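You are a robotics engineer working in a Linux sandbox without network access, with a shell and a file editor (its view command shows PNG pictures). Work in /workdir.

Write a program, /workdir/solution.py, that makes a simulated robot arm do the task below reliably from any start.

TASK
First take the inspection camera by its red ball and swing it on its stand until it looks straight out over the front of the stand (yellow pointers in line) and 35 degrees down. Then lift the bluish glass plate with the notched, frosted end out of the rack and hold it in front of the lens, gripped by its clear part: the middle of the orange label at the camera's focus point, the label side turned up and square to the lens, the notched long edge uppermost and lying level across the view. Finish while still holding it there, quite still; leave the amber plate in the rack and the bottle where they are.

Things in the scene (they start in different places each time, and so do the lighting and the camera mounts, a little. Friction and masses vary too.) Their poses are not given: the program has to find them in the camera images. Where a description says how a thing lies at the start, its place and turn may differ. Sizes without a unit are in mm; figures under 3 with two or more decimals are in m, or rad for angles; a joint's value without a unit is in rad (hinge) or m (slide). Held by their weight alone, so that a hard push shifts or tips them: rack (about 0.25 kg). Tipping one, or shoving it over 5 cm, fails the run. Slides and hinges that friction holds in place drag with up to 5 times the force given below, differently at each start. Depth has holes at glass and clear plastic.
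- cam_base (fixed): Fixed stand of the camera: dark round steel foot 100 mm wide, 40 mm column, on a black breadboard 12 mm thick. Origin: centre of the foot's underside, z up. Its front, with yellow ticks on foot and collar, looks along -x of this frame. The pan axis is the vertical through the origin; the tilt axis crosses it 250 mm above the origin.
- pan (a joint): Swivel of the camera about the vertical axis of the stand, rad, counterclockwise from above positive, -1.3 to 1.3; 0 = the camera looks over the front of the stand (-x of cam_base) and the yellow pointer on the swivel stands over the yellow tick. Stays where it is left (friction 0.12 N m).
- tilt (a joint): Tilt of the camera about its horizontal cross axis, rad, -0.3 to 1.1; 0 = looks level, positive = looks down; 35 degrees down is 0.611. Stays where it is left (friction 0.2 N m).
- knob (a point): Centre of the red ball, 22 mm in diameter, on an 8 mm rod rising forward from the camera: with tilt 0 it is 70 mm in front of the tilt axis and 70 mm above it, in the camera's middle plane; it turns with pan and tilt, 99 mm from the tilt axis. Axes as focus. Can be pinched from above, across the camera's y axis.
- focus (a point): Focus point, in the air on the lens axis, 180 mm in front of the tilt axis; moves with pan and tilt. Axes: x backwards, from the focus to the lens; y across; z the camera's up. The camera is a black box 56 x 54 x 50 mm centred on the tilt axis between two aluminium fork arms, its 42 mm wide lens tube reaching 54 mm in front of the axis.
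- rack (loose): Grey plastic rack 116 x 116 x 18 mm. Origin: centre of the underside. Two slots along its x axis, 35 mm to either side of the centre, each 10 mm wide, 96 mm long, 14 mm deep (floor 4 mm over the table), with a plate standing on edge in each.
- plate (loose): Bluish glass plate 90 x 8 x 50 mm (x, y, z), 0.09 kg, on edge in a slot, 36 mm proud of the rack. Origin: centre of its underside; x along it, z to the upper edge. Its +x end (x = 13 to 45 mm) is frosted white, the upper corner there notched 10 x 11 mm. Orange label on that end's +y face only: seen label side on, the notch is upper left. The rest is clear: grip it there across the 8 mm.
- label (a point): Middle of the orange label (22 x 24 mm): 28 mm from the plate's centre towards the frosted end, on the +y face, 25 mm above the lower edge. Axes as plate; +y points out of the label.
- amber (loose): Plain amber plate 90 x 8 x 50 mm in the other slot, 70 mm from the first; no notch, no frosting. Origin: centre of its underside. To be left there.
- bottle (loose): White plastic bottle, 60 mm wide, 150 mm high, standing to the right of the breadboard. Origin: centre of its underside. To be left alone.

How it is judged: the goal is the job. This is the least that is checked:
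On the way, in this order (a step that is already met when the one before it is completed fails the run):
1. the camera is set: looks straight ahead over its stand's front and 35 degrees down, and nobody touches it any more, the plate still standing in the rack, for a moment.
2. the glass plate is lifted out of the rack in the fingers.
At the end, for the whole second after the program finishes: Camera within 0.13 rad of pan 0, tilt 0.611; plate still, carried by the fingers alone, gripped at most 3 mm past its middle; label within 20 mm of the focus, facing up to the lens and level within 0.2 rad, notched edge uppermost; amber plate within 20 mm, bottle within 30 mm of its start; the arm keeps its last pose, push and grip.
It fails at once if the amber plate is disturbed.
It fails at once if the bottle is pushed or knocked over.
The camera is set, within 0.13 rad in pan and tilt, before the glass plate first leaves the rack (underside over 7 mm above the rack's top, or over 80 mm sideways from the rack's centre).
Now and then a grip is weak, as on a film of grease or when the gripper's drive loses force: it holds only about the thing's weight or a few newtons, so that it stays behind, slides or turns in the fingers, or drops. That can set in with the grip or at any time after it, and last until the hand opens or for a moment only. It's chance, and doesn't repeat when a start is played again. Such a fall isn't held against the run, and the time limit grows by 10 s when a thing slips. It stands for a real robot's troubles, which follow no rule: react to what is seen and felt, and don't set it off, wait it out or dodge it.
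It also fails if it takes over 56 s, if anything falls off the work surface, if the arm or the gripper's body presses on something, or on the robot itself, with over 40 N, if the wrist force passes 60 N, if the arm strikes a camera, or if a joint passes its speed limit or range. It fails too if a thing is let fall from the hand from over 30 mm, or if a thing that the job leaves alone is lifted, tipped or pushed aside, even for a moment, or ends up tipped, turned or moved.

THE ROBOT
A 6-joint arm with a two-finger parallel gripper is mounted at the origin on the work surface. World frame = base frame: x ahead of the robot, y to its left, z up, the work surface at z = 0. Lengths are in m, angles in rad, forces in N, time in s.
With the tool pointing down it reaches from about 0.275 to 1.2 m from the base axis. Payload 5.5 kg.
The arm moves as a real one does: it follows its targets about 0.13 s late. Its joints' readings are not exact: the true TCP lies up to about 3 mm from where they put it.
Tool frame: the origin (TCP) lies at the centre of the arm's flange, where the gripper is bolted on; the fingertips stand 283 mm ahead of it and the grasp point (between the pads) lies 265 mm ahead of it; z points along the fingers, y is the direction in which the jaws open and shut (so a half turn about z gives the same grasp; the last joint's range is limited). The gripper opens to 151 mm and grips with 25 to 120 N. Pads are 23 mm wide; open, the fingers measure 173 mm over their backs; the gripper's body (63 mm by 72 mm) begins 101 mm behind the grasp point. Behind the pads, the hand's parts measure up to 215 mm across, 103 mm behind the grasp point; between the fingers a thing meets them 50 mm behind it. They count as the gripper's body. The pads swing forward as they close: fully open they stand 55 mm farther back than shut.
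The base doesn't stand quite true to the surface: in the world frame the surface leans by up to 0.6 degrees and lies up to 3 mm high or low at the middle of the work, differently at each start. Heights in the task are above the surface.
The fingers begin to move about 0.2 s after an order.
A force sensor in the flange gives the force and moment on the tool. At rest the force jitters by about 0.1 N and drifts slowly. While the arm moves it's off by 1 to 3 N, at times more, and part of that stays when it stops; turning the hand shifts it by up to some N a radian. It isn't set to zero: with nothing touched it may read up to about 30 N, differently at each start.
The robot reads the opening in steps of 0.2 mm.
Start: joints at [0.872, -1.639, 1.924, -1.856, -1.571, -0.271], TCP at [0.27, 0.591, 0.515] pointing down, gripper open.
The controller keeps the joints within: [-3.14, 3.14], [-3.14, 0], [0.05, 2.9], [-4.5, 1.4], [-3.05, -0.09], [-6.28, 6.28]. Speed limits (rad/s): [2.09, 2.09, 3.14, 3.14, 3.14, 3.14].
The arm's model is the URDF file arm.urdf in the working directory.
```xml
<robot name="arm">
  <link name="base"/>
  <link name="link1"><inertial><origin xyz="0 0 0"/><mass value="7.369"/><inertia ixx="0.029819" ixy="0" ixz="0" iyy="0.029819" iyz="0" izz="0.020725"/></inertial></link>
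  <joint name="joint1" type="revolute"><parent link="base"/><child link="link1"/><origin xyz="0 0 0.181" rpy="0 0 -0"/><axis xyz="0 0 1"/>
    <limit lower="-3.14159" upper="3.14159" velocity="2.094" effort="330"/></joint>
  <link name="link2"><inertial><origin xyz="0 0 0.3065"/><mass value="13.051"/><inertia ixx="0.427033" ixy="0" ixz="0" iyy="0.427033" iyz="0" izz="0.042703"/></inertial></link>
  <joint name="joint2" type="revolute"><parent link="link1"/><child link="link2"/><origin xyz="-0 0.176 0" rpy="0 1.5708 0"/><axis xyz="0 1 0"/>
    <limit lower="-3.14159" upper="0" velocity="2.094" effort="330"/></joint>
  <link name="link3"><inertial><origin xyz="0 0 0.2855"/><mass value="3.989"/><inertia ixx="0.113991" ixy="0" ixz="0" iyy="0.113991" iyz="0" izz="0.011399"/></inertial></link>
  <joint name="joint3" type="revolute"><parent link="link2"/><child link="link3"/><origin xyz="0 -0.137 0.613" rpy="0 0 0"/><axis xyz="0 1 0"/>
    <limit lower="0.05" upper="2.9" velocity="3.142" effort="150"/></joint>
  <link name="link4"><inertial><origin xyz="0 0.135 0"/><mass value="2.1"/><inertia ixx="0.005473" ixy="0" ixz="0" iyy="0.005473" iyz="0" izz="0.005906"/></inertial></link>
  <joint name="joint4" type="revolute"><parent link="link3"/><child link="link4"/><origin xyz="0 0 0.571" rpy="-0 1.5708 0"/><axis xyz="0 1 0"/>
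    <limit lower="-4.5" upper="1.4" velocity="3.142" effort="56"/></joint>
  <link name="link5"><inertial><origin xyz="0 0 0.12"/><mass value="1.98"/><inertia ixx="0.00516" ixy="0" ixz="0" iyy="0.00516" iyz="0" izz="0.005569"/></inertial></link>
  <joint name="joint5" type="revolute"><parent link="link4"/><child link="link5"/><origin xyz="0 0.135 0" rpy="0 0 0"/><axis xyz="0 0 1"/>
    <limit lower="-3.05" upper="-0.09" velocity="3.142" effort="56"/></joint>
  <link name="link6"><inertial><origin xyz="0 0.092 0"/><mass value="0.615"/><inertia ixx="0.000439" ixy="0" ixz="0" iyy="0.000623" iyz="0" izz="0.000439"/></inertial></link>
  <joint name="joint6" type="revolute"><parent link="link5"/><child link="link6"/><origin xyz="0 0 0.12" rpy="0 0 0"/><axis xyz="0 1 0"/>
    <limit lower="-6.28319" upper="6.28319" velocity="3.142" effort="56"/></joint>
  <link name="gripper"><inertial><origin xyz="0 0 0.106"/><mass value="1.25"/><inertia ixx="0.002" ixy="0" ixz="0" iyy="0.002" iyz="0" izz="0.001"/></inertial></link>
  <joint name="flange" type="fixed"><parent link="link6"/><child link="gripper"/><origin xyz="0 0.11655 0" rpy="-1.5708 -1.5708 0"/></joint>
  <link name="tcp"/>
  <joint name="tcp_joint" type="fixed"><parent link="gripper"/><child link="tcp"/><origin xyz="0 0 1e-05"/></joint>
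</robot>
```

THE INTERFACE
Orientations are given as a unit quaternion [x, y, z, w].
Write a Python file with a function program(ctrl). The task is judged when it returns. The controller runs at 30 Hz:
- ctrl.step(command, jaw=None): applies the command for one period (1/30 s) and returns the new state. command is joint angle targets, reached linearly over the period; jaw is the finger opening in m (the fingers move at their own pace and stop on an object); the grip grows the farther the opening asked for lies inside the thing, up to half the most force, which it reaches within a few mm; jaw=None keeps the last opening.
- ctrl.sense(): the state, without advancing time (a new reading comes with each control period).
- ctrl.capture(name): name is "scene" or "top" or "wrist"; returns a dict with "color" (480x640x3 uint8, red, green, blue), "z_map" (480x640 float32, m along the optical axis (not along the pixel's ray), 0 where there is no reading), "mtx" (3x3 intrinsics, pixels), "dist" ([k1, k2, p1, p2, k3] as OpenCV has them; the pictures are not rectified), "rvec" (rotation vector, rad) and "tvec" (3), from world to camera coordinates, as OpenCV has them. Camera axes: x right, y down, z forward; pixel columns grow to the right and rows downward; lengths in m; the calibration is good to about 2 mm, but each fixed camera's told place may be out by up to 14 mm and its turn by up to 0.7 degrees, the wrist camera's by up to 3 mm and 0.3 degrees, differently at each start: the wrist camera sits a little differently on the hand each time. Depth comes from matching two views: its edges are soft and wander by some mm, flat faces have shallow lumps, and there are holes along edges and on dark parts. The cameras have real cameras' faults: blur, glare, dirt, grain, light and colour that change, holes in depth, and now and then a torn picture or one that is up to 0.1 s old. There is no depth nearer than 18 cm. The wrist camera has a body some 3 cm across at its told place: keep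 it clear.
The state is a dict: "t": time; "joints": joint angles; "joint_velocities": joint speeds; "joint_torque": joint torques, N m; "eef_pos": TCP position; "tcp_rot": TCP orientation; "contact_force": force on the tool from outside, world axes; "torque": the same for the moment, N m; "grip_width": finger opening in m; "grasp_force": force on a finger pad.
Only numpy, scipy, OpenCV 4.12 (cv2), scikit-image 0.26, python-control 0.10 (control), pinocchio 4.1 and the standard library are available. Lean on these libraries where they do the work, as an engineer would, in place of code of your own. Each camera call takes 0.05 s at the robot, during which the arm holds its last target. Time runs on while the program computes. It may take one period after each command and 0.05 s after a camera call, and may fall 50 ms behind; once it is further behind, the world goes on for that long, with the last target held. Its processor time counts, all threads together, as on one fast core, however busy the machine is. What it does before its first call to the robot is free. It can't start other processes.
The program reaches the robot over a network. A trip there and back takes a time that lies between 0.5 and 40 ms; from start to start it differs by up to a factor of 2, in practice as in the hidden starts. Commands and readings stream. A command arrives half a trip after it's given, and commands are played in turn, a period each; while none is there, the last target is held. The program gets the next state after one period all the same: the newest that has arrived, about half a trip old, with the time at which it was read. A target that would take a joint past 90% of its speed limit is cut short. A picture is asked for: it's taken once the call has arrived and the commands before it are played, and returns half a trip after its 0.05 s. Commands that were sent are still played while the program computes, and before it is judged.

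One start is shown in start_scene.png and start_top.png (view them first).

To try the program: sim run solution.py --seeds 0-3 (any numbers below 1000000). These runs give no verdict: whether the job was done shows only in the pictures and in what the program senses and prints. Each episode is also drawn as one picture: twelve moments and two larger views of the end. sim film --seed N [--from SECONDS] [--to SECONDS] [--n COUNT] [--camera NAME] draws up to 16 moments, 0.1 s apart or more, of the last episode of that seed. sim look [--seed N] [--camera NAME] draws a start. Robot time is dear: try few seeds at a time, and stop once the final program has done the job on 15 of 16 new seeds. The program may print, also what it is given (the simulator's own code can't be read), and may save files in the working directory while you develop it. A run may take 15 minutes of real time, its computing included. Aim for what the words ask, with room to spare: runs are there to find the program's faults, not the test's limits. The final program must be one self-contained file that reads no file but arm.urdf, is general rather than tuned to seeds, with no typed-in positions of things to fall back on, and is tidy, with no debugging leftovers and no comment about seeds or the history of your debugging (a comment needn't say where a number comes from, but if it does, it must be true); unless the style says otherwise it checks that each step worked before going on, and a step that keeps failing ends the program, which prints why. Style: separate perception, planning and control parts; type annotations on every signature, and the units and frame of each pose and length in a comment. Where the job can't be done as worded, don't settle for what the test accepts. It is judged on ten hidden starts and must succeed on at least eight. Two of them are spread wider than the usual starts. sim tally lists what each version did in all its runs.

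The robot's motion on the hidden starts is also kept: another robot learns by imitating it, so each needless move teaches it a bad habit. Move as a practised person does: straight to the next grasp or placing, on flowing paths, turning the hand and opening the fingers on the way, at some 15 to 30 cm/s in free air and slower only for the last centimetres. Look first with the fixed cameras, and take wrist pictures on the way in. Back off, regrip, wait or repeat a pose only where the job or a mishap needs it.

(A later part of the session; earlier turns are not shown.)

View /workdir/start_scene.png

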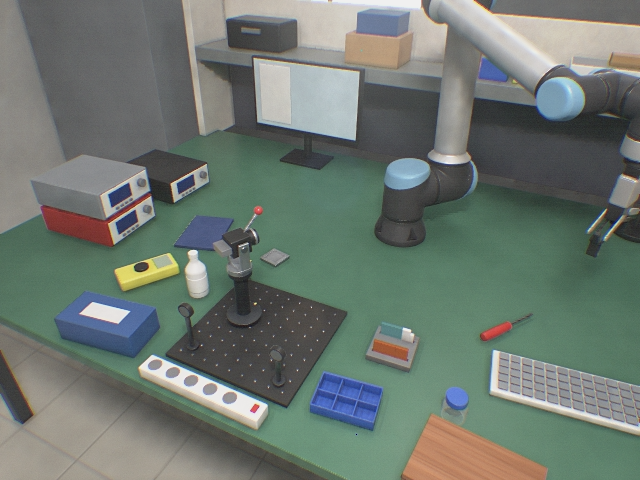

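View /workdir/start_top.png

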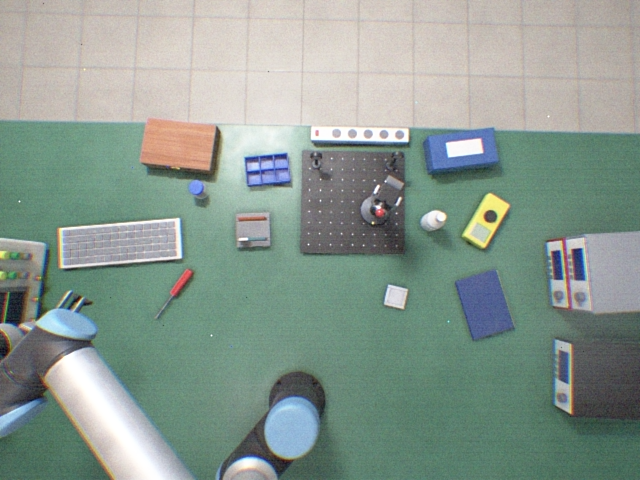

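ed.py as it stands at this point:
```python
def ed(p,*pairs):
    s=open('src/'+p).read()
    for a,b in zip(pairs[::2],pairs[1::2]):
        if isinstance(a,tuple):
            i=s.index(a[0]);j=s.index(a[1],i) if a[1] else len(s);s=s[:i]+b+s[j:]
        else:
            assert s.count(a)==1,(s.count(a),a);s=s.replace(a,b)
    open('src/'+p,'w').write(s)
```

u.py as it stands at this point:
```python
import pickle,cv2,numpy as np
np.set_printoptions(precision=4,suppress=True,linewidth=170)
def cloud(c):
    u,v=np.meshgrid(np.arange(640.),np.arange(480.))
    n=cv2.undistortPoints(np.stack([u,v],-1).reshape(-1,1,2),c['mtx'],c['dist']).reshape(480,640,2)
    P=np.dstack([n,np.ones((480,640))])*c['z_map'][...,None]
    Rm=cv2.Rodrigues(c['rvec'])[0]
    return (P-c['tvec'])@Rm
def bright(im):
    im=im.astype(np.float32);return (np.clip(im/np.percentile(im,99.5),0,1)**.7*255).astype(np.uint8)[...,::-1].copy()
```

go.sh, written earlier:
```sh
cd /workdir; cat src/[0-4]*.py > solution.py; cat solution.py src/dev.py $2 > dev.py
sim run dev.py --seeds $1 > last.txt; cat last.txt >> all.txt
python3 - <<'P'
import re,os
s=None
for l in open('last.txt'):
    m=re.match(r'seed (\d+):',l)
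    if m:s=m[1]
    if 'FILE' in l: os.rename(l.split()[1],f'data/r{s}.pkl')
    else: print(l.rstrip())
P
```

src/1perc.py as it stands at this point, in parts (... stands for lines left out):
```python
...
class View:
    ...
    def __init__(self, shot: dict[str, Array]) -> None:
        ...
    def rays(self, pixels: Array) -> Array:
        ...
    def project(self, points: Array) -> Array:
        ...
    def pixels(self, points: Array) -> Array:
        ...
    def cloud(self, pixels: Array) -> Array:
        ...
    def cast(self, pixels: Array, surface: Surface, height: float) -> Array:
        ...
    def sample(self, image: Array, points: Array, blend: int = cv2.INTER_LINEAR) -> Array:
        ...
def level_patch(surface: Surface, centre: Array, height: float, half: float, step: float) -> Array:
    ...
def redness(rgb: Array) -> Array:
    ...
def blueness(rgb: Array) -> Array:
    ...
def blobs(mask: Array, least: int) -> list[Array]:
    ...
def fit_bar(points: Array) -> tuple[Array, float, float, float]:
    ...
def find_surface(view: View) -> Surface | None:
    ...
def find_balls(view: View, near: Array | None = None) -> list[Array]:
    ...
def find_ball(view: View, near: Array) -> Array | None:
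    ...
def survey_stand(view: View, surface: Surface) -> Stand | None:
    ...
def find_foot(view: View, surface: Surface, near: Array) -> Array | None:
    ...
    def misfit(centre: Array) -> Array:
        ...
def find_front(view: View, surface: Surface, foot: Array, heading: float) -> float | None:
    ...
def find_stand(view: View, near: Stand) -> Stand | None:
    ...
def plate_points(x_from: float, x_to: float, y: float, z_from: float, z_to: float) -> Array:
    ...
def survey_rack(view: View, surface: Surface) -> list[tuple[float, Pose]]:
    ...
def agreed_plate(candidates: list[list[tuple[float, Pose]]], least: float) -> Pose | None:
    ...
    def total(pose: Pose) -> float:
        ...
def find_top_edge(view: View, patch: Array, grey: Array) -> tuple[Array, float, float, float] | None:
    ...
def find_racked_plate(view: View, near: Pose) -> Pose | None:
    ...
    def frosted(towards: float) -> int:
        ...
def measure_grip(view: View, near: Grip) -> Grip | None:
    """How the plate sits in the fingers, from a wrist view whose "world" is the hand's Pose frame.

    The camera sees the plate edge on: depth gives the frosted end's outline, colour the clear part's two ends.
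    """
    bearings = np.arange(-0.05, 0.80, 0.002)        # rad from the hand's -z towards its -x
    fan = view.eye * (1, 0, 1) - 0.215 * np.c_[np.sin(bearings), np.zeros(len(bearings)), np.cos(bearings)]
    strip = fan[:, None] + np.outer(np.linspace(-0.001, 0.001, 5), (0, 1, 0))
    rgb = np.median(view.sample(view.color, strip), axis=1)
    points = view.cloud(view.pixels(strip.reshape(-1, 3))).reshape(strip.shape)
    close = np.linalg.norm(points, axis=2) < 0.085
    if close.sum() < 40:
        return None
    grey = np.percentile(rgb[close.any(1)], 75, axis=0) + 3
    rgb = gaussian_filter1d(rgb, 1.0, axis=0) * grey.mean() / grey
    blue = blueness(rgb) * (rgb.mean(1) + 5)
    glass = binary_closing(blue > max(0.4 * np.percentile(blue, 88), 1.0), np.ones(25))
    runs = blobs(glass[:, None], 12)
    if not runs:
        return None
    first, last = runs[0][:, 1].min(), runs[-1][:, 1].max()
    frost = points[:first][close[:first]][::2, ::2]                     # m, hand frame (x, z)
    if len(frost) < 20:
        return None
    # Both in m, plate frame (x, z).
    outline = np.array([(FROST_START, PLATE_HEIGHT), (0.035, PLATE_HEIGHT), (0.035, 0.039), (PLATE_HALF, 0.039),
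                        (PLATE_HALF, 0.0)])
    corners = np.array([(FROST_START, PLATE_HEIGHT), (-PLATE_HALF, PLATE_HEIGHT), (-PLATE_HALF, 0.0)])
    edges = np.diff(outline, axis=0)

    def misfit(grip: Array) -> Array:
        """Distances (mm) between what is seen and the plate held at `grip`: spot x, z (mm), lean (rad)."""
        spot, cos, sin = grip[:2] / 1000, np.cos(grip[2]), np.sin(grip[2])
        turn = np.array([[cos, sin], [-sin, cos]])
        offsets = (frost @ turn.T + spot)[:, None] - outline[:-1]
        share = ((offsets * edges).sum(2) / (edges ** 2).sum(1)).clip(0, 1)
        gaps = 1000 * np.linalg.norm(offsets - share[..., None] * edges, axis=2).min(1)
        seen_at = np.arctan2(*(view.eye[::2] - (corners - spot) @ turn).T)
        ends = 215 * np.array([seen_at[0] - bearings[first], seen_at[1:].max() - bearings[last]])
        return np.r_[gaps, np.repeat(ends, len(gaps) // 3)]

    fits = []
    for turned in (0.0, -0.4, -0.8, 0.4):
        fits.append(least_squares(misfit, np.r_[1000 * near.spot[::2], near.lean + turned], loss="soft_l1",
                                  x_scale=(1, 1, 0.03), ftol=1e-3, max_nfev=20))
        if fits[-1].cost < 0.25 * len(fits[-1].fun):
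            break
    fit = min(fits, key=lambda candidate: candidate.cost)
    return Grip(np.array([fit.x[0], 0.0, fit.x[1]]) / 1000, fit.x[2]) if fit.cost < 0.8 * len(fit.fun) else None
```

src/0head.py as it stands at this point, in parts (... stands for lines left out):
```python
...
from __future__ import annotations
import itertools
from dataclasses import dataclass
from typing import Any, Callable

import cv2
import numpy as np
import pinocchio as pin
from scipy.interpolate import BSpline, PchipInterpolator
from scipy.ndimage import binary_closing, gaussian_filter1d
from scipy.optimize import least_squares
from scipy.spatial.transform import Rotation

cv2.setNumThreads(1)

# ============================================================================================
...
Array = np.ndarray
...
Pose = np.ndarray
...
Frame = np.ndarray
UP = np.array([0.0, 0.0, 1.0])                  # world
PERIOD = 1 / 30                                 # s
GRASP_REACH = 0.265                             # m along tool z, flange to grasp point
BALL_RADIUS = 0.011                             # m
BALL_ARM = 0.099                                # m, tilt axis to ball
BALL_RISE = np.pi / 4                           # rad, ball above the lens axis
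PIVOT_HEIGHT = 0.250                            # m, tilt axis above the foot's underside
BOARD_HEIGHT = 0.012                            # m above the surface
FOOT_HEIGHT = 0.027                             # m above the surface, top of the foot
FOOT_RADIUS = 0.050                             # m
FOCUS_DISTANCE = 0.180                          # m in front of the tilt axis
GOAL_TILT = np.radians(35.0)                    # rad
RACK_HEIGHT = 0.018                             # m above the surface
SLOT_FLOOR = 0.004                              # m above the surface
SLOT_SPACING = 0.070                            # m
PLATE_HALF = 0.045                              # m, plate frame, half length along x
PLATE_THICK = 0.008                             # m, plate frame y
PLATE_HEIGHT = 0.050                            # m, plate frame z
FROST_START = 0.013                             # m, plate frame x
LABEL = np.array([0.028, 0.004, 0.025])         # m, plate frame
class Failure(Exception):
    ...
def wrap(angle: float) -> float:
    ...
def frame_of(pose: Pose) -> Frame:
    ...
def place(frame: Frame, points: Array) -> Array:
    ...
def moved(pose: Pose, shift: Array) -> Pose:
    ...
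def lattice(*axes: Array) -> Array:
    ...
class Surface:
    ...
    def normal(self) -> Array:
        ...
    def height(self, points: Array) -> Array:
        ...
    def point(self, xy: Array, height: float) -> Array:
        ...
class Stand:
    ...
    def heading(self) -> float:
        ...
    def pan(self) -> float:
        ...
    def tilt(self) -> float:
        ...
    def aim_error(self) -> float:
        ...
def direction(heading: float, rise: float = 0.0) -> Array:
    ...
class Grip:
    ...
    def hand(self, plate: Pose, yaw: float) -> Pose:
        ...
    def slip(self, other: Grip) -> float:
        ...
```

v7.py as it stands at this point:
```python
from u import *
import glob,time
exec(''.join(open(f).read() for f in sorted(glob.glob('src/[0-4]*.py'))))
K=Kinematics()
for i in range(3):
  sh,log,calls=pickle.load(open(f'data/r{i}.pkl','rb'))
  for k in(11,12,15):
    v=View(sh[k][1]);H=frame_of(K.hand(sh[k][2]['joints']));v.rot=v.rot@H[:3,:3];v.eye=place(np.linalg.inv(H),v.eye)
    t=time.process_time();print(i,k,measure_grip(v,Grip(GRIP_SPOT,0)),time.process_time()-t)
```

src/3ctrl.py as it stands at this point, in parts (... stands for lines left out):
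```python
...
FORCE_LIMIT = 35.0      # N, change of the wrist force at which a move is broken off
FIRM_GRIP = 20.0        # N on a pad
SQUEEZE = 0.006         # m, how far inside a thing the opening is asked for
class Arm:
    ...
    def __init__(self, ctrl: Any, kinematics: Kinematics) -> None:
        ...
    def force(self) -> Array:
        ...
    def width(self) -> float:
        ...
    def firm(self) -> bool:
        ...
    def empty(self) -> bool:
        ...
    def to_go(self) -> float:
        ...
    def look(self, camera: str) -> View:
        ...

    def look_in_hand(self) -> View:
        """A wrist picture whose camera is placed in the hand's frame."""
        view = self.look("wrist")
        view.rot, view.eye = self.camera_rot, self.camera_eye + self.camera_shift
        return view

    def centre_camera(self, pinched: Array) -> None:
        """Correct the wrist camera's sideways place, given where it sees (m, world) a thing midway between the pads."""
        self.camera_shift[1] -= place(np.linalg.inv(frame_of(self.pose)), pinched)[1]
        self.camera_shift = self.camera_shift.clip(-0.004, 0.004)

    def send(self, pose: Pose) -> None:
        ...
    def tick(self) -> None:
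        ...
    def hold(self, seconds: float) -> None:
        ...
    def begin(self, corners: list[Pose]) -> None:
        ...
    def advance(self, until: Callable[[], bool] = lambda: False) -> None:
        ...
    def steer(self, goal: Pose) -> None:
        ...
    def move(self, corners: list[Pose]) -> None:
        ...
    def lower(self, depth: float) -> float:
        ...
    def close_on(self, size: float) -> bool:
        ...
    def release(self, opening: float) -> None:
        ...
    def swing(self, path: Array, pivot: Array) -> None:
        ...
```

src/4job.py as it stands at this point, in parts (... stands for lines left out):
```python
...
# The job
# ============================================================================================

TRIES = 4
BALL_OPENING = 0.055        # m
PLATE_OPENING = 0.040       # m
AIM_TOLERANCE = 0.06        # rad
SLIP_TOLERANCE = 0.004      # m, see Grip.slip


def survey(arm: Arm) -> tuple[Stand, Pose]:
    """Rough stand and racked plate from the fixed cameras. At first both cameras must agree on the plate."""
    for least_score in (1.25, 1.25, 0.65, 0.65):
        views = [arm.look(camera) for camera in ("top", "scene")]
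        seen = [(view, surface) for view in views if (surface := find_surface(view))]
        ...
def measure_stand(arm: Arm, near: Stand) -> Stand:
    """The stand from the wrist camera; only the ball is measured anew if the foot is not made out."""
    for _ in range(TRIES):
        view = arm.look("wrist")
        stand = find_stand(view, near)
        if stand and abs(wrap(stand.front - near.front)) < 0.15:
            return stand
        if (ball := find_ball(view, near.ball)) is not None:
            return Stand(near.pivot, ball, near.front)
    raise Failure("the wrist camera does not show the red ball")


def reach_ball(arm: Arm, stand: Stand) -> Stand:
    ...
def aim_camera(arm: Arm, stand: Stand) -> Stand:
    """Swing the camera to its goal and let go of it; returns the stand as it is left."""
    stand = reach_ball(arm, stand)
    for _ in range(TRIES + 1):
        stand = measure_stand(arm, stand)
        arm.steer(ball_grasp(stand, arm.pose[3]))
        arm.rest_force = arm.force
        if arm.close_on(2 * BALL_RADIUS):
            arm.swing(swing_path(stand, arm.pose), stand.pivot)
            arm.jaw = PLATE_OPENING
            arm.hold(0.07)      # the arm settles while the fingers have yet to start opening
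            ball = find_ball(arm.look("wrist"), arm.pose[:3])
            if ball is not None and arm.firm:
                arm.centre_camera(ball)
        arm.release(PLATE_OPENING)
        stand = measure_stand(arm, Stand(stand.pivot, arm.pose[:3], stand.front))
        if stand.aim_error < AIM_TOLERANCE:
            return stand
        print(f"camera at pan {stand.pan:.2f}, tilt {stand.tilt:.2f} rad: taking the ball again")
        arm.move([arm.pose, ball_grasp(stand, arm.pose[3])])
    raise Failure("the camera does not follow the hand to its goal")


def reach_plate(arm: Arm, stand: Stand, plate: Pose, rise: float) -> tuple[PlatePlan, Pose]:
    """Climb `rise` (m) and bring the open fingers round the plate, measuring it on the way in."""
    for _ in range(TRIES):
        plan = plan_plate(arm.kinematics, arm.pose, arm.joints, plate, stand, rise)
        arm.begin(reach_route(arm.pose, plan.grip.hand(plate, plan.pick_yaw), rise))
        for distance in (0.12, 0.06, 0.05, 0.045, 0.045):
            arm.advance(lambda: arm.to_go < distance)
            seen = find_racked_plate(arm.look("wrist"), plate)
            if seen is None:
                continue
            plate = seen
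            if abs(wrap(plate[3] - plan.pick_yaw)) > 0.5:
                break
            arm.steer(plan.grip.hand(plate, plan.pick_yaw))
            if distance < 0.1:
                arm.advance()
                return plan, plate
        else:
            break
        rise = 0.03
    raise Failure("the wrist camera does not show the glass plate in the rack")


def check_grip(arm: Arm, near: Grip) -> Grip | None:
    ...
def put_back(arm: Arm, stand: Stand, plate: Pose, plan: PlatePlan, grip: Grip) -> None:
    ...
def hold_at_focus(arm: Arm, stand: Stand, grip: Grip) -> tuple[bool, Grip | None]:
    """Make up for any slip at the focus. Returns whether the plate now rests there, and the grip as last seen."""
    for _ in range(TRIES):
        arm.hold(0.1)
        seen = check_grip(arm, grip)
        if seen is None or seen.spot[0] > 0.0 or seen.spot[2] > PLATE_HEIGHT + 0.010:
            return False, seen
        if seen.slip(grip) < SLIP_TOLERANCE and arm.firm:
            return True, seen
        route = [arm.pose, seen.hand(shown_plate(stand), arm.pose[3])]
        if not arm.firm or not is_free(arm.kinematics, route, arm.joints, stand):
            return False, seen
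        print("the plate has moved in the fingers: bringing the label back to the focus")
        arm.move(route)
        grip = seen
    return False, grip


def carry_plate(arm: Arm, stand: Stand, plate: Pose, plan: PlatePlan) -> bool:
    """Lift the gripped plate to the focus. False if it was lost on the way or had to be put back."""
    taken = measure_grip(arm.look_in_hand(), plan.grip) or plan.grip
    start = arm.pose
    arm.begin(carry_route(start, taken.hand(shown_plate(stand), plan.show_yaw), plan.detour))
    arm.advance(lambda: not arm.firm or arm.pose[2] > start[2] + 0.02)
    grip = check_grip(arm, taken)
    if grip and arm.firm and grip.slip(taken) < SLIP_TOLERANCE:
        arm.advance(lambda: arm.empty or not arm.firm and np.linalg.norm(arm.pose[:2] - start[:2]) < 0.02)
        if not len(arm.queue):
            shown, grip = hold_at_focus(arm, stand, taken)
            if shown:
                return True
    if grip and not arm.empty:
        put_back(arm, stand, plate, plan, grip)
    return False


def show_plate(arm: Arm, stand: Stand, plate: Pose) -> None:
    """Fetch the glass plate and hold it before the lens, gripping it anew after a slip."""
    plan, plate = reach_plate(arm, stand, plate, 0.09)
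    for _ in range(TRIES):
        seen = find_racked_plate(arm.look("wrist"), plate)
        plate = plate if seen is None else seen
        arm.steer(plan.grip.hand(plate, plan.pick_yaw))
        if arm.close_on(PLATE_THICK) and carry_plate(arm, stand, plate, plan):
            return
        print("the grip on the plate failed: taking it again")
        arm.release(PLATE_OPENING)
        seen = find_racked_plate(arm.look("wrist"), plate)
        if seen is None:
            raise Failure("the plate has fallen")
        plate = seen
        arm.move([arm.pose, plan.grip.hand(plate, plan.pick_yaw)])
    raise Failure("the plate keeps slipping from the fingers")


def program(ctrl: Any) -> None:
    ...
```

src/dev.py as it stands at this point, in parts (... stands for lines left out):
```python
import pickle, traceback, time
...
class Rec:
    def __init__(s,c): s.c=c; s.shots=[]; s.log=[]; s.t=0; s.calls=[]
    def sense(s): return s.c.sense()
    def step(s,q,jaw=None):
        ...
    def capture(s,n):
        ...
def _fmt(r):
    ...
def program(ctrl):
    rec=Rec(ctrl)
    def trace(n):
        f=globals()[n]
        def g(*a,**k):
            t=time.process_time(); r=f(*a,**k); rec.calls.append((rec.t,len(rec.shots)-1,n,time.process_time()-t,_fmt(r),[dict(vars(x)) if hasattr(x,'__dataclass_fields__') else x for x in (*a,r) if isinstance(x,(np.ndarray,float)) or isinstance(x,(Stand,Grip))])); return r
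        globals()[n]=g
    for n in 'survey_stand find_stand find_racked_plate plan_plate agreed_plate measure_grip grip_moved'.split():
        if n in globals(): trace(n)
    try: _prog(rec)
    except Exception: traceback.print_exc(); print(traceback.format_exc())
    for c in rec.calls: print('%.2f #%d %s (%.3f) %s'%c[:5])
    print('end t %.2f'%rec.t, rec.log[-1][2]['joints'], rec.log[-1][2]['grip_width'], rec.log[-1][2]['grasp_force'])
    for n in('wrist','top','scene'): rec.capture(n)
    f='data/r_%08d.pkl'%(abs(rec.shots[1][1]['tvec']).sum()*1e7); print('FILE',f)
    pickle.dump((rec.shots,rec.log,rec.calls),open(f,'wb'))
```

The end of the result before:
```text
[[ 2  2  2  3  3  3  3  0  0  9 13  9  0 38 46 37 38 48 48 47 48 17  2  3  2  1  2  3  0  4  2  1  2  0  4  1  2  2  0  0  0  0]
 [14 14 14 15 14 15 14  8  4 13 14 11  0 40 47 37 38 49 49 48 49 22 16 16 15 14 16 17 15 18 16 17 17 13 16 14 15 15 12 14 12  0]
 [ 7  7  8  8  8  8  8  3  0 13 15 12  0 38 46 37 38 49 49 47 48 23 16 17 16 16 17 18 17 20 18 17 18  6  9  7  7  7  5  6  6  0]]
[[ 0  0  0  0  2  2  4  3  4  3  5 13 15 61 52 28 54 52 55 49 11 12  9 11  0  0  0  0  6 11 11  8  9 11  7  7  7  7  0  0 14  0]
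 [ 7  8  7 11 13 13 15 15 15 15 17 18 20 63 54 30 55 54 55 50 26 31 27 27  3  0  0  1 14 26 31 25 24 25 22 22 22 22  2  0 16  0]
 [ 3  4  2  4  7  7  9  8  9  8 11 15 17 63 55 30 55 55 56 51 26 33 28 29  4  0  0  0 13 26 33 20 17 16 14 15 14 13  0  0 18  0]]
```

```bash
cd /workdir; python3 - <<'E'
from ed import ed
ed('1perc.py',('    strip = fan','    # Both in m'),'''    strip = fan[:, None] + np.outer(np.linspace(-0.003, 0.003, 13), (0, 1, 0))
    rgb = cv2.GaussianBlur(view.sample(view.color, strip), (0, 0), 1.3)
    points = view.cloud(view.pixels(strip[:, 3:10:3].reshape(-1, 3))).reshape(len(fan), -1, 3)
    close = np.linalg.norm(points, axis=2) < 0.085
    if close.sum() < 25:
        return None
    grey = np.percentile(rgb[close.any(1), 6], 75, axis=0) + 3
    rgb = rgb * grey.mean() / grey
    blue = blueness(rgb) * (rgb.mean(2) + 5)
    blue = blue[:, blue.clip(0).sum(0).argmax()]    # the line that runs between the pads
    glass = np.flatnonzero(binary_opening(blue > max(0.45 * np.percentile(blue, 90), 1.0), np.ones(8)))
    if len(glass) < 25:
        return None
    first, last = glass[0], glass[-1]
    frost = points[:first][close[:first]][:, ::2]                       # m, hand frame (x, z)
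    if len(frost) < 25:
        return None
    frost = frost[np.linalg.norm(frost - np.median(frost[-15:], axis=0), axis=1) < 0.036]
''')
ed('0head.py','binary_closing','binary_opening')
E
python3 v7.py;  bash go.sh 0-3
```

```text
0 11 Grip(spot=array([-0.0128,  0.    ,  0.0391]), lean=np.float64(0.010526855972021727)) 0.009328082999999987
0 12 Grip(spot=array([-0.0124,  0.    ,  0.0395]), lean=np.float64(0.018245322005815905)) 0.008232873999999946
0 15 Grip(spot=array([-0.0125,  0.    ,  0.0394]), lean=np.float64(0.01759796086595163)) 0.007037694000000094
1 11 Grip(spot=array([-0.0113,  0.    ,  0.0394]), lean=np.float64(0.017018217013501175)) 0.021911642999999925
1 12 Grip(spot=array([-0.0117,  0.    ,  0.0523]), lean=np.float64(0.006446098426358638)) 0.007027015000000025
1 15 None 0.020753543999999957
2 11 Grip(spot=array([-0.0136,  0.    ,  0.0395]), lean=np.float64(0.016172229829932196)) 0.009085642999999921
2 12 Grip(spot=array([-0.0136,  0.    ,  0.0395]), lean=np.float64(0.014321031605410197)) 0.00785983400000001
2 15 Grip(spot=array([-0.0135,  0.    ,  0.0396]), lean=np.float64(0.01632615800273563)) 0.009506713000000167
seed 0: ran (16.14 s, 0.07 s of it while the program computed)
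  peaks (forces smoothed over 0.04 s; joint_speed as a share of its limit): {'wrist_N': 18.48, 'joint_speed': 0.65}
  printed:
    done: the label is held at the focus
    0.00 #2 survey_stand (0.012) pivot [ 0.6951 -0.1793  0.2725] ball [ 0.6137 -0.2002  0.3249] front -2.890 pan 0.000 tilt 0.228 R 0.0990
    0.00 #2 agreed_plate (0.000) [0.5696 0.1276 0.0175 2.6997 0.     0.    ]
    3.91 #3 find_stand (0.007) pivot [ 0.6897 -0.1876  0.2654] ball [ 0.6099 -0.2026  0.3219] front 2.915 pan 0.413 tilt 0.178 R 0.0989
    4.29 #4 find_stand (0.007) pivot [ 0.6893 -0.1872  0.2655] ball [ 0.6093 -0.2024  0.3215] front 2.917 pan 0.412 tilt 0.183 R 0.0988
    5.17 #5 find_stand (0.008) pivot [ 0.6889 -0.187   0.2655] ball [ 0.6088 -0.202   0.3217] front 2.917 pan 0.410 tilt 0.182 R 0.0990
    7.58 #7 find_stand (0.005) pivot [ 0.6882 -0.1878  0.2656] ball [ 0.5935 -0.1656  0.2842] front 2.907 pan 0.004 tilt 0.597 R 0.0990
    7.58 #7 plan_plate (0.013) PlatePlan(grip=Grip(spot=([-0.01 ,  0.   ,  0.037]), lean=(0.0)), pick_yaw=(2.6996509144017367), show_yaw=(4.481983819255409), detour=0.02)
    9.62 #8 find_racked_plate (0.004) [0.5647 0.1229 0.0084 2.6614 0.     0.    ]
    10.02 #9 find_racked_plate (0.002) [0.5638 0.1231 0.0085 2.6705 0.     0.    ]
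    10.97 #10 find_racked_plate (0.001) [0.5633 0.1235 0.0086 2.6669 0.     0.    ]
    11.78 #11 measure_grip (0.005) Grip(spot=([-0.01  ,  0.    ,  0.0381]), lean=(0.012005402383050236))
    12.30 #12 measure_grip (0.004) Grip(spot=([-0.01  ,  0.    ,  0.0382]), lean=(0.00956056391098183))
    14.48 #13 measure_grip (0.005) Grip(spot=([-0.0101,  0.    ,  0.0381]), lean=(0.009091596407569553))
    end t 14.48 [-0.7446 -2.099   2.6159 -2.6159 -1.2815 -5.1491] 0.005152 59.958847761154175
seed 1: ran (16.83 s, 0.05 s of it while the program computed)
  peaks (forces smoothed over 0.04 s; joint_speed as a share of its limit): {'wrist_N': 16.79, 'joint_speed': 0.6}
  printed:
    done: the label is held at the focus
    0.00 #2 survey_stand (0.020) pivot [ 0.6598 -0.1484  0.2571] ball [ 0.5806 -0.155   0.3161] front -3.058 pan 0.000 tilt 0.147 R 0.0990
    0.00 #2 agreed_plate (0.000) [0.4581 0.2313 0.0053 1.1745 0.     0.    ]
    3.73 #3 find_stand (0.010) pivot [ 0.6676 -0.1754  0.262 ] ball [ 0.5926 -0.1755  0.3258] front 3.133 pan 0.011 tilt 0.081 R 0.0985
    4.09 #4 find_stand (0.007) pivot [ 0.668  -0.1752  0.2619] ball [ 0.5925 -0.1753  0.3258] front 3.140 pan 0.002 tilt 0.083 R 0.0989
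    4.98 #5 find_stand (0.004) pivot [ 0.6677 -0.1747  0.2618] ball [ 0.5922 -0.1753  0.3258] front 3.142 pan 0.009 tilt 0.082 R 0.0990
    7.32 #7 find_stand (0.007) pivot [ 0.6671 -0.1721  0.2619] ball [ 0.5699 -0.1748  0.2805] front 3.136 pan 0.033 tilt 0.597 R 0.0990
    7.32 #7 plan_plate (0.012) PlatePlan(grip=Grip(spot=([-0.01 ,  0.   ,  0.037]), lean=(0.0)), pick_yaw=(1.1745169280676884), show_yaw=(-1.5427776996561062), detour=0.02)
    9.78 #8 find_racked_plate (0.004) [0.4682 0.2081 0.0044 1.1386 0.     0.    ]
    10.17 #9 find_racked_plate (0.004) [0.4685 0.2082 0.0045 1.1362 0.     0.    ]
    11.12 #10 find_racked_plate (0.002) [0.4686 0.2082 0.0046 1.14   0.     0.    ]
    11.96 #11 measure_grip (0.004) Grip(spot=([-0.01 ,  0.   ,  0.038]), lean=(0.009067215292151716))
    12.49 #12 measure_grip (0.004) Grip(spot=([-0.0097,  0.    ,  0.0384]), lean=(0.018541509863557286))
    15.15 #13 measure_grip (0.003) Grip(spot=([-0.01  ,  0.    ,  0.0381]), lean=(0.010855328793168067))
    end t 15.15 [-1.0286 -2.1967  2.6109 -2.2971 -1.0541  0.5923] 0.005152 59.9585098028183
seed 2: ran (16.32 s, 0.06 s of it while the program computed)
  peaks (forces smoothed over 0.04 s; joint_speed as a share of its limit): {'wrist_N': 18.86, 'joint_speed': 0.64}
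  printed:
    done: the label is held at the focus
    0.00 #2 survey_stand (0.020) pivot [ 0.6289 -0.0886  0.2732] ball [ 0.5496 -0.1063  0.3298] front -2.922 pan 0.000 tilt 0.177 R 0.0990
    0.00 #2 agreed_plate (0.000) [0.4261 0.1836 0.0173 1.0916 0.     0.    ]
    3.57 #3 find_stand (0.008) pivot [ 0.6205 -0.0954  0.2646] ball [ 0.5427 -0.1096  0.3227] front 2.795 pan 0.527 tilt 0.152 R 0.0981
    3.92 #4 find_stand (0.004) pivot [ 0.6204 -0.0958  0.2645] ball [ 0.5425 -0.1099  0.3225] front 2.792 pan 0.528 tilt 0.153 R 0.0982
    4.80 #5 find_stand (0.007) pivot [ 0.6195 -0.0964  0.2641] ball [ 0.5421 -0.1099  0.3222] front 2.777 pan 0.537 tilt 0.148 R 0.0977
    7.38 #7 find_stand (0.008) pivot [ 0.6185 -0.0977  0.264 ] ball [ 0.5281 -0.0622  0.2821] front 2.778 pan -0.010 tilt 0.601 R 0.0987
    7.38 #7 plan_plate (0.016) PlatePlan(grip=Grip(spot=([-0.0117,  0.    ,  0.0387]), lean=(-0.20943951023931956)), pick_yaw=(1.091609865988007), show_yaw=(-1.944400254384696), detour=0.02)
    9.36 #8 find_racked_plate (0.005) [0.415  0.1786 0.006  1.0593 0.     0.    ]
    9.75 #9 find_racked_plate (0.005) [0.4135 0.1794 0.0057 1.0529 0.     0.    ]
    10.70 #10 find_racked_plate (0.004) [0.4146 0.1796 0.0054 1.057  0.     0.    ]
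    11.52 #11 measure_grip (0.005) Grip(spot=([-0.0105,  0.    ,  0.0411]), lean=(-0.16211256719731285))
    12.03 #12 measure_grip (0.002) Grip(spot=([-0.0106,  0.    ,  0.0413]), lean=(-0.1552581556462994))
    14.66 #13 measure_grip (0.003) Grip(spot=([-0.0107,  0.    ,  0.04  ]), lean=(-0.1861616163002792))
    end t 14.66 [-0.1432 -2.0991  2.6319 -2.6599 -1.8574  1.7655] 0.004928 60.127481476401954
seed 3: ran (16.25 s, 0.18 s of it while the program computed)
  peaks (forces smoothed over 0.04 s; joint_speed as a share of its limit): {'wrist_N': 15.38, 'joint_speed': 0.67}
  printed:
    done: the label is held at the focus
    0.00 #2 survey_stand (0.017) pivot [ 0.6484 -0.1003  0.2668] ball [ 0.5657 -0.1236  0.3159] front -2.867 pan 0.000 tilt 0.266 R 0.0990
    0.00 #2 agreed_plate (0.004) [0.5349 0.1175 0.0072 6.1732 0.     0.    ]
    3.62 #3 find_stand (0.004) pivot [ 0.6504 -0.0971  0.2614] ball [ 0.5669 -0.1188  0.311 ] front 2.944 pan 0.452 tilt 0.264 R 0.0995
    4.01 #4 find_stand (0.007) pivot [ 0.6499 -0.0975  0.2616] ball [ 0.5664 -0.1184  0.3114] front 2.928 pan 0.459 tilt 0.261 R 0.0994
    4.88 #5 find_stand (0.007) pivot [ 0.6491 -0.098   0.2617] ball [ 0.5656 -0.1178  0.3116] front 2.912 pan 0.462 tilt 0.259 R 0.0993
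    7.25 #7 find_stand (0.006) pivot [ 0.6477 -0.0977  0.2618] ball [ 0.5526 -0.0767  0.2795] front 2.913 pan 0.011 tilt 0.606 R 0.0990
    7.25 #7 plan_plate (0.024) PlatePlan(grip=Grip(spot=([-0.0117,  0.    ,  0.0387]), lean=(-0.20943951023931956)), pick_yaw=(-0.1099887420918515), show_yaw=(-1.7883006483794404), detour=0.02)
    9.93 #8 find_racked_plate (0.003) [0.5341 0.1286 0.0028 6.1409 0.     0.    ]
    10.32 #9 find_racked_plate (0.002) [0.5338 0.1284 0.0029 6.1453 0.     0.    ]
    11.27 #10 find_racked_plate (0.004) [0.5339 0.1279 0.0031 6.145  0.     0.    ]
    12.08 #11 measure_grip (0.003) Grip(spot=([-0.0115,  0.    ,  0.0396]), lean=(-0.1911819080224462))
    12.59 #12 measure_grip (0.002) Grip(spot=([-0.0116,  0.    ,  0.04  ]), lean=(-0.18299258903771423))
    14.54 #13 measure_grip (0.003) Grip(spot=([-0.0112,  0.    ,  0.0398]), lean=(-0.18665767740310713))
    end t 14.54 [-0.2824 -2.109   2.6615 -2.7378 -1.7235  1.5149] 0.004928 60.14493699605737
seed 0 drawn, picture: /workdir/pics/film_22_0.png
seed 1 drawn, picture: /workdir/pics/film_22_1.png
seed 2 drawn, picture: /workdir/pics/film_22_2.png
seed 3 drawn, picture: /workdir/pics/film_22_3.png
4 run
```

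View /workdir/pics/film_22_2.png

```bash
cd /workdir; cat > pl.py <<'E'
from u import *
import glob,sys
import matplotlib;matplotlib.use('Agg');import matplotlib.pyplot as plt
exec(''.join(open(f).read() for f in sorted(glob.glob('src/[0-4]*.py'))))
K=Kinematics();S=sys.argv[1:];fig,ax=plt.subplots(3,len(S),figsize=(8*len(S),9),squeeze=False)
for a,i in zip(ax.T,S):
  sh,log,calls=pickle.load(open(f'data/r{i}.pkl','rb'))
  t=np.array([s['t'] for _,_,s in log]);P=np.array([K.hand(s['joints']) for _,_,s in log])
  V=[np.linalg.norm(K.hand(s['joints']+1e-3*s['joint_velocities'])[:3]-p[:3])*1e3 for (_,_,s),p in zip(log,P)]
  a[0].plot(t,V,t,P[:,2]);a[0].set_title(f'{i} speed, z');a[1].plot(t,[s['contact_force']-log[0][2]['contact_force'] for _,_,s in log]);a[2].plot(t,[[s['grasp_force'],min(60,s['grip_width']*1000)] for _,_,s in log])
  for x in a:x.grid()
plt.tight_layout();plt.savefig('pics/p.png',dpi=90)
E
python3 pl.py 1 2
```

View /workdir/pics/p.png

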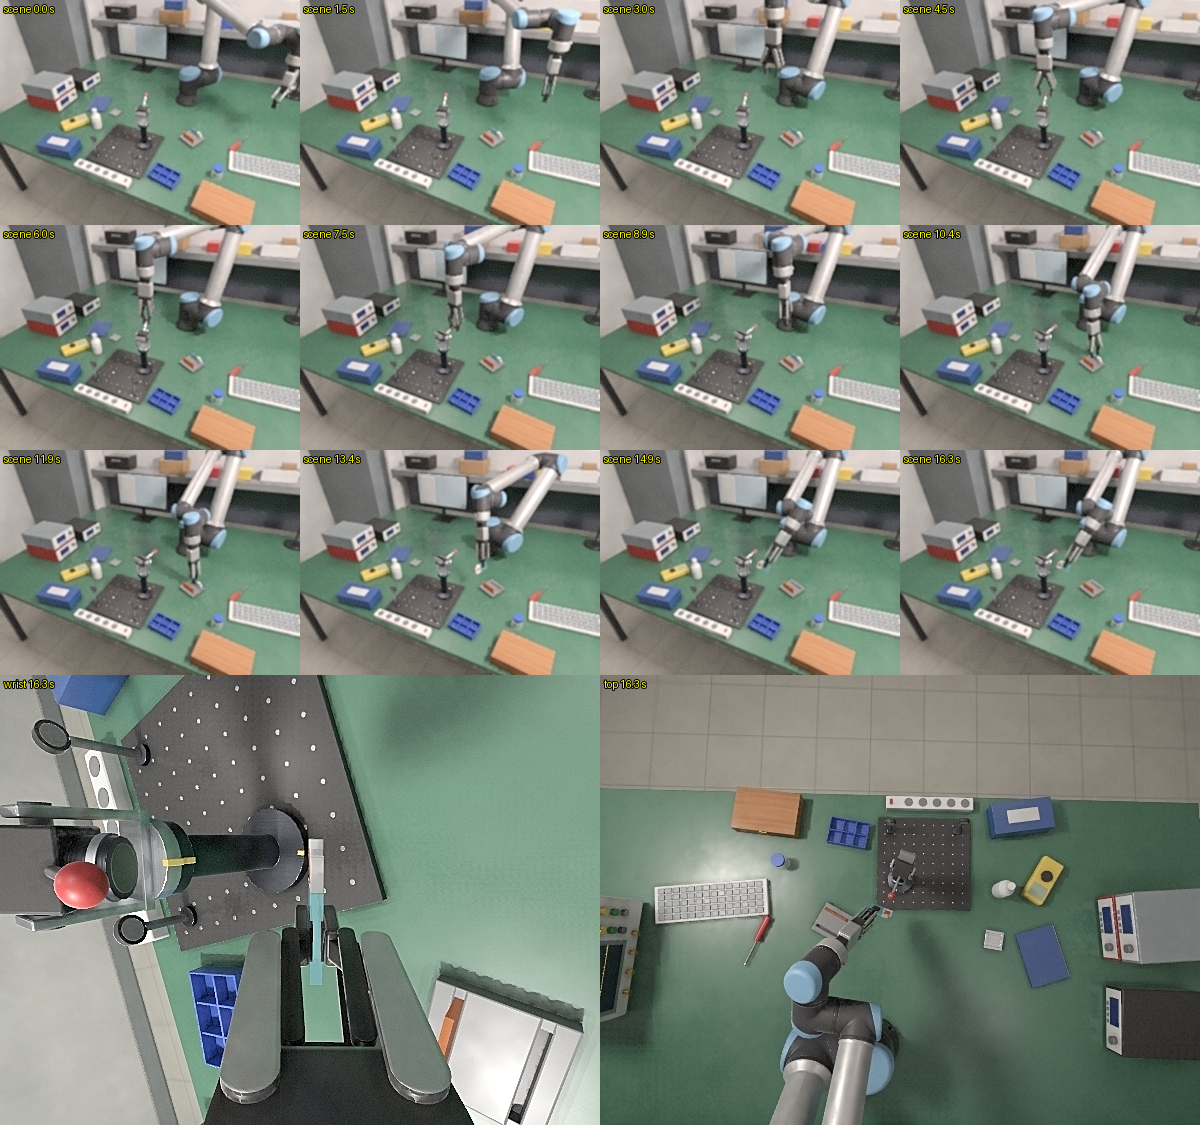

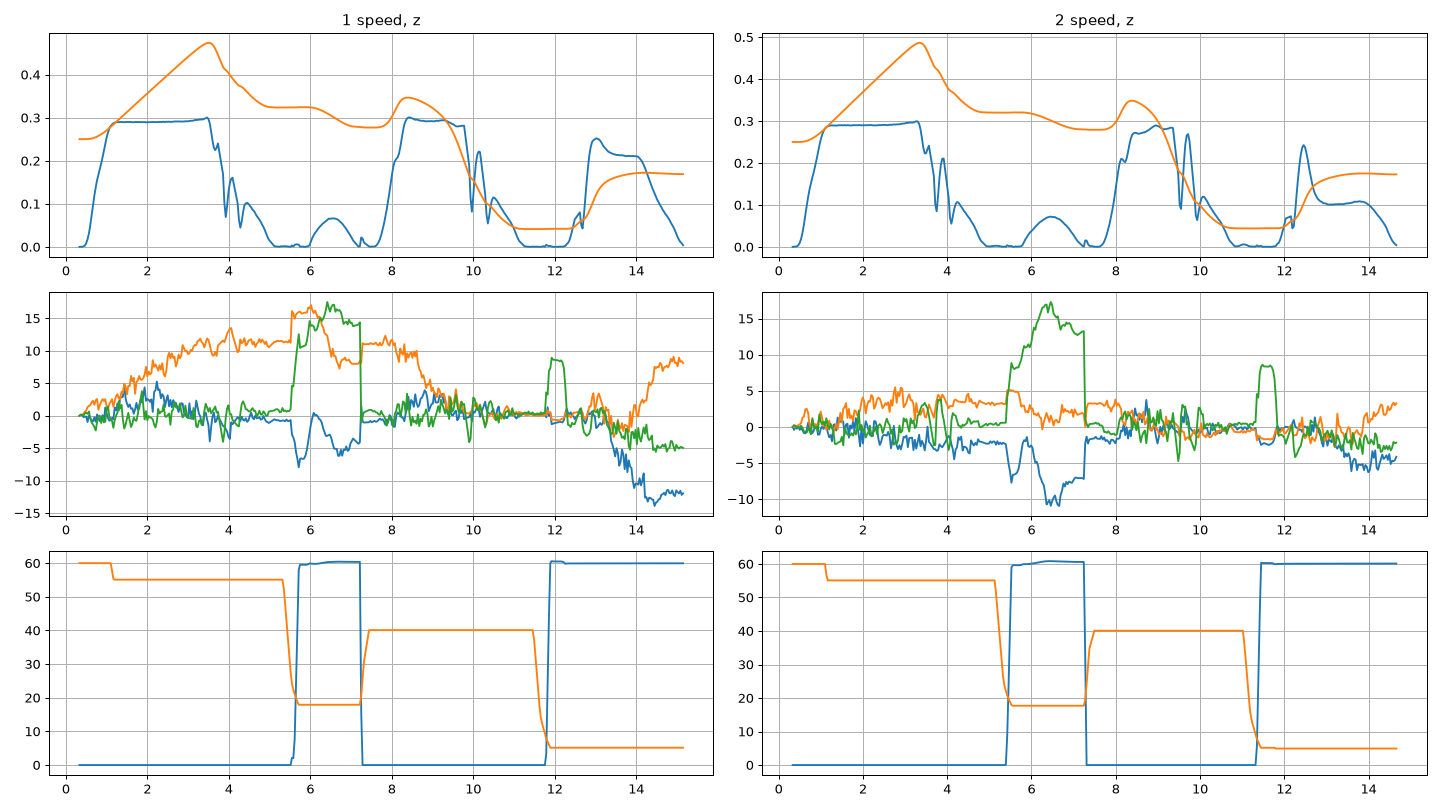

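```bash
cd /workdir; python3 - <<'E'
from ed import ed
ed('3ctrl.py',('    def centre_camera','    def send('),'''    def centre_camera(self, view: View, pinched: Array) -> None:
        """Correct the wrist camera's sideways place, in `view` too, from a thing seen midway between the pads (m, world)."""
        in_hand = self.camera_eye + self.camera_rot.T @ view.rot @ (pinched - view.eye)
        shift = np.array([0.0, np.clip(-in_hand[1], -0.005, 0.005), 0.0])
        view.eye = view.eye + frame_of(self.pose)[:3, :3] @ (shift - self.camera_shift)
        self.camera_shift = shift

''')
ed('0head.py',('    def slip(',None),'''    def matches(self, other: Grip) -> bool:
        """Whether the two are the same within what the wrist camera can tell."""
        return bool(np.linalg.norm(self.spot - other.spot) < 0.005 and abs(self.lean - other.lean) < 0.07)


''')
ed('4job.py','SLIP_TOLERANCE = 0.004      # m, see Grip.slip\n','',
('        stand = find_stand(view, near)','    raise Failure("the wrist camera does not show the red'),'''        if (ball := find_ball(view, near.ball)) is None:
            continue
        if arm.firm:
            arm.centre_camera(view, ball)
        stand = find_stand(view, near)
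        return stand if stand and abs(wrap(stand.front - near.front)) < 0.15 else Stand(near.pivot, ball, near.front)
''',
('''        stand = measure_stand(arm, stand)
        arm.steer''','        arm.release(PLATE_OPENING)'),'''        arm.rest_force = arm.force
        if arm.close_on(2 * BALL_RADIUS):
            stand = measure_stand(arm, stand)
            arm.swing(swing_path(stand, arm.pose), stand.pivot)
''',
'seen.slip(grip) < SLIP_TOLERANCE','seen.matches(grip)','grip.slip(taken) < SLIP_TOLERANCE','grip.matches(plan.grip)',
'    taken = measure_grip(arm.look_in_hand(), plan.grip) or plan.grip\n','','taken.hand','plan.grip.hand','check_grip(arm, taken)','check_grip(arm, plan.grip)','stand, taken)','stand, plan.grip)')
ed('dev.py',"""    for c in rec.calls: print('%.2f #%d %s (%.3f) %s'%c[:5])
""","""    odd=len(rec.calls)!=12 or any(c[4]=='None' for c in rec.calls)
    fs=[c for c in rec.calls if c[2]=='find_stand' and c[4]!='None']
    for c in rec.calls:
        if odd or c is fs[-1] or c is rec.calls[-1]: print('%.2f #%d %s (%.3f) %s'%c[:5])
""","""    f='data/r_""","""    if fs:
        S=fs[-1][5][-1]; b=find_ball(View(rec.shots[-3][1]),S['ball']); print('start pan/tilt',fs[0][4].split('front')[1],'final ball vs believed',None if b is None else b-S['ball'])
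    weak=[round(s['t'],2) for k,(q,j,s) in enumerate(rec.log) if k>10 and all(l[1] is not None and l[1]==j for l in rec.log[k-9:k]) and j<.017 and s['grasp_force']<30]
    if weak: print('weak',weak[0],weak[-1],len(weak))
    f='data/r_""")
E
bash go.sh 4-13
```

```text
seed 4: ran (17.45 s, 0.16 s of it while the program computed)
  peaks (forces smoothed over 0.04 s; joint_speed as a share of its limit): {'wrist_N': 17.06, 'joint_speed': 0.65}
  printed:
    done: the label is held at the focus
    7.83 #6 find_stand (0.007) pivot [ 0.6626 -0.175   0.2612] ball [ 0.5682 -0.1498  0.2789] front 2.891 pan -0.010 tilt 0.607 R 0.0992
    15.70 #11 measure_grip (0.005) Grip(spot=([-0.0093,  0.    ,  0.0381]), lean=(0.019593609616184726))
    end t 15.70 [-0.7216 -2.1679  2.6638 -2.6229 -1.3162 -5.0972] 0.0056 59.6383935213089
    start pan/tilt  2.888 pan -0.598 tilt -0.052 R 0.0990 final ball vs believed None
seed 5: ran (17.04 s, 0.12 s of it while the program computed)
  peaks (forces smoothed over 0.04 s; joint_speed as a share of its limit): {'wrist_N': 16.48, 'joint_speed': 0.56}
  printed:
    done: the label is held at the focus
    8.05 #6 find_stand (0.007) pivot [ 0.6257 -0.2228  0.2583] ball [ 0.5335 -0.191   0.277 ] front 2.850 pan -0.041 tilt 0.596 R 0.0993
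    15.36 #11 measure_grip (0.004) Grip(spot=([-0.0095,  0.    ,  0.0381]), lean=(0.010446323732318996))
    end t 15.36 [-0.8596 -2.257   2.6813 -2.5245 -1.2855 -5.1605] 0.005376 59.7821831703186
    start pan/tilt  2.806 pan -0.781 tilt 0.028 R 0.0996 final ball vs believed None
seed 6: ran (18.22 s, 0.1 s of it while the program computed)
  peaks (forces smoothed over 0.04 s; joint_speed as a share of its limit): {'wrist_N': 20.3, 'joint_speed': 0.63}
  printed:
    done: the label is held at the focus
    8.53 #6 find_stand (0.008) pivot [ 0.6268 -0.2878  0.2656] ball [ 0.5296 -0.2871  0.2842] front 3.129 pan 0.005 tilt 0.597 R 0.0990
    16.56 #11 measure_grip (0.007) Grip(spot=([-0.01  ,  0.    ,  0.0382]), lean=(0.01293747565385154))
    end t 16.56 [-1.2854 -2.1413  2.5602 -2.1835 -1.0031 -5.933 ] 0.004928 60.082032680511475
    start pan/tilt  3.131 pan 0.682 tilt -0.124 R 0.0990 final ball vs believed None
seed 7: ran (16.41 s, 0.15 s of it while the program computed)
  peaks (forces smoothed over 0.04 s; joint_speed as a share of its limit): {'wrist_N': 13.45, 'joint_speed': 0.66}
  printed:
    done: the label is held at the focus
    6.98 #6 find_stand (0.006) pivot [ 0.6892 -0.0954  0.2664] ball [ 0.5967 -0.0641  0.2839] front 2.807 pan 0.008 tilt 0.608 R 0.0992
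    14.69 #11 measure_grip (0.005) Grip(spot=([-0.01  ,  0.    ,  0.0381]), lean=(0.012850875884291216))
    end t 14.69 [-0.3438 -2.0267  2.6119 -2.7629 -1.5603  1.5557] 0.005152 59.98294293880463
    start pan/tilt  2.806 pan -0.353 tilt 0.256 R 0.0985 final ball vs believed None
seed 8: ran (16.68 s, 0.13 s of it while the program computed)
  peaks (forces smoothed over 0.04 s; joint_speed as a share of its limit): {'wrist_N': 11.33, 'joint_speed': 0.44}
  printed:
    done: the label is held at the focus
    7.16 #6 find_stand (0.004) pivot [ 0.6752 -0.1676  0.263 ] ball [ 0.5804 -0.1432  0.2808] front 2.882 pan 0.007 tilt 0.605 R 0.0995
    14.96 #11 measure_grip (0.004) Grip(spot=([-0.0096,  0.    ,  0.0385]), lean=(0.020897992371991508))
    end t 14.96 [-0.6826 -2.1296  2.6476 -2.6492 -1.3311 -5.0737] 0.005152 60.01816391944885
    start pan/tilt  2.887 pan 0.004 tilt 0.200 R 0.0995 final ball vs believed None
seed 9: ran (17.69 s, 0.07 s of it while the program computed)
  peaks (forces smoothed over 0.04 s; joint_speed as a share of its limit): {'wrist_N': 16.8, 'joint_speed': 0.47}
  printed:
    done: the label is held at the focus
    7.61 #6 find_stand (0.008) pivot [ 0.64   -0.2418  0.2622] ball [ 0.5427 -0.2388  0.2803] front 3.099 pan 0.012 tilt 0.602 R 0.0990
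    16.01 #11 measure_grip (0.005) Grip(spot=([-0.0104,  0.    ,  0.0377]), lean=(0.0022893432409559172))
    end t 16.01 [-1.1814 -2.2     2.6077 -2.2508 -1.0278 -5.7873] 0.005152 59.94983911514282
    start pan/tilt  3.113 pan 0.375 tilt 0.258 R 0.0985 final ball vs believed None
seed 10: ran (15.98 s, 0.06 s of it while the program computed)
  peaks (forces smoothed over 0.04 s; joint_speed as a share of its limit): {'wrist_N': 21.45, 'joint_speed': 0.6}
  printed:
    done: the label is held at the focus
    7.49 #6 find_stand (0.004) pivot [ 0.6719 -0.1415  0.2628] ball [ 0.5817 -0.1049  0.2812] front 2.745 pan 0.012 tilt 0.598 R 0.0991
    14.30 #11 measure_grip (0.005) Grip(spot=([-0.0099,  0.    ,  0.0383]), lean=(0.013656933457921431))
    end t 14.30 [-0.4338 -2.0593  2.6237 -2.7321 -1.544  -4.7517] 0.005376 59.92350518703461
    start pan/tilt  2.753 pan 0.017 tilt -0.081 R 0.0983 final ball vs believed None
seed 11: ran (16.69 s, 0.07 s of it while the program computed)
  peaks (forces smoothed over 0.04 s; joint_speed as a share of its limit): {'wrist_N': 10.6, 'joint_speed': 0.67}
  printed:
    done: the label is held at the focus
    0.00 #2 survey_stand (0.011) None
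    0.00 #2 survey_stand (0.012) pivot [ 0.6033 -0.1962  0.2601] ball [ 0.5447 -0.1319  0.3073] front 2.310 pan 0.000 tilt 0.288 R 0.0990
    0.00 #2 agreed_plate (0.000) [ 0.4241  0.1733 -0.0026  0.7959  0.      0.    ]
    3.62 #3 find_stand (0.010) pivot [ 0.6006 -0.1979  0.2613] ball [ 0.5592 -0.122   0.3085] front 2.692 pan -0.621 tilt 0.286 R 0.0986
    4.01 #4 find_stand (0.005) pivot [ 0.6    -0.1972  0.2609] ball [ 0.5584 -0.1218  0.3079] front 2.706 pan -0.630 tilt 0.286 R 0.0981
    5.57 #5 find_stand (0.008) pivot [ 0.5979 -0.1978  0.2608] ball [ 0.5579 -0.1215  0.3074] front 2.700 pan -0.646 tilt 0.290 R 0.0980
    7.50 #6 find_stand (0.009) pivot [ 0.5994 -0.1978  0.261 ] ball [ 0.5114 -0.1568  0.2787] front 2.697 pan 0.009 tilt 0.606 R 0.0987
    7.50 #6 plan_plate (0.008) PlatePlan(grip=Grip(spot=([-0.01 ,  0.   ,  0.037]), lean=(0.0)), pick_yaw=(0.7959202655049955), show_yaw=(-2.006231502870607), detour=0.02)
    9.77 #7 find_racked_plate (0.004) [0.4394 0.1685 0.0002 0.7492 0.     0.    ]
    10.16 #8 find_racked_plate (0.001) [ 0.4383  0.1681 -0.0001  0.7439  0.      0.    ]
    11.12 #9 find_racked_plate (0.003) [ 0.4383  0.1688 -0.0001  0.7508  0.      0.    ]
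    12.38 #10 measure_grip (0.006) Grip(spot=([-0.0097,  0.    ,  0.0389]), lean=(0.030923072137625702))
    15.01 #11 measure_grip (0.003) Grip(spot=([-0.0097,  0.    ,  0.0384]), lean=(0.01927289864726766))
    end t 15.01 [-0.7037 -2.3114  2.7072 -2.554  -1.4182  1.3465] 0.005152 59.94009733200073
    start pan/tilt  2.692 pan -0.621 tilt 0.286 R 0.0986 final ball vs believed None
seed 12: ran (16.03 s)
  peaks (forces smoothed over 0.04 s; joint_speed as a share of its limit): {'wrist_N': 11.63, 'joint_speed': 0.6}
  printed:
    done: the label is held at the focus
    7.50 #9 find_stand (0.006) pivot [ 0.7056 -0.0809  0.2654] ball [ 0.6147 -0.0457  0.2829] front 2.767 pan 0.005 tilt 0.608 R 0.0990
    14.38 #14 measure_grip (0.005) Grip(spot=([-0.0107,  0.    ,  0.0381]), lean=(0.004526330458236578))
    end t 14.38 [-0.2345 -1.9411  2.5723 -2.8044 -1.6489 -4.5994] 0.005152 60.078973174095154
    start pan/tilt  2.779 pan -0.269 tilt -0.037 R 0.0998 final ball vs believed None
seed 13: ran (15.72 s, 0.07 s of it while the program computed)
  peaks (forces smoothed over 0.04 s; joint_speed as a share of its limit): {'wrist_N': 9.28, 'joint_speed': 0.49}
  printed:
    done: the label is held at the focus
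    7.40 #6 find_stand (0.007) pivot [ 0.6391 -0.094   0.2634] ball [ 0.5467 -0.0642  0.281 ] front 2.826 pan 0.003 tilt 0.606 R 0.0987
    14.04 #11 measure_grip (0.022) Grip(spot=([-0.0119,  0.    ,  0.0398]), lean=(-0.20127644419322338))
    end t 14.04 [-0.1289 -2.0345  2.6226 -2.7227 -1.8823 -4.5532] 0.004928 60.14244553030494
    start pan/tilt  2.819 pan -0.752 tilt 0.280 R 0.0993 final ball vs believed None
seed 4 drawn, picture: /workdir/pics/film_32_4.png
seed 5 drawn, picture: /workdir/pics/film_32_5.png
seed 6 drawn, picture: /workdir/pics/film_32_6.png
seed 7 drawn, picture: /workdir/pics/film_32_7.png
seed 8 drawn, picture: /workdir/pics/film_32_8.png
seed 9 drawn, picture: /workdir/pics/film_32_9.png
seed 10 drawn, picture: /workdir/pics/film_32_10.png
seed 11 drawn, picture: /workdir/pics/film_32_11.png
seed 12 drawn, picture: /workdir/pics/film_32_12.png
seed 13 drawn, picture: /workdir/pics/film_32_13.png
10 run
```

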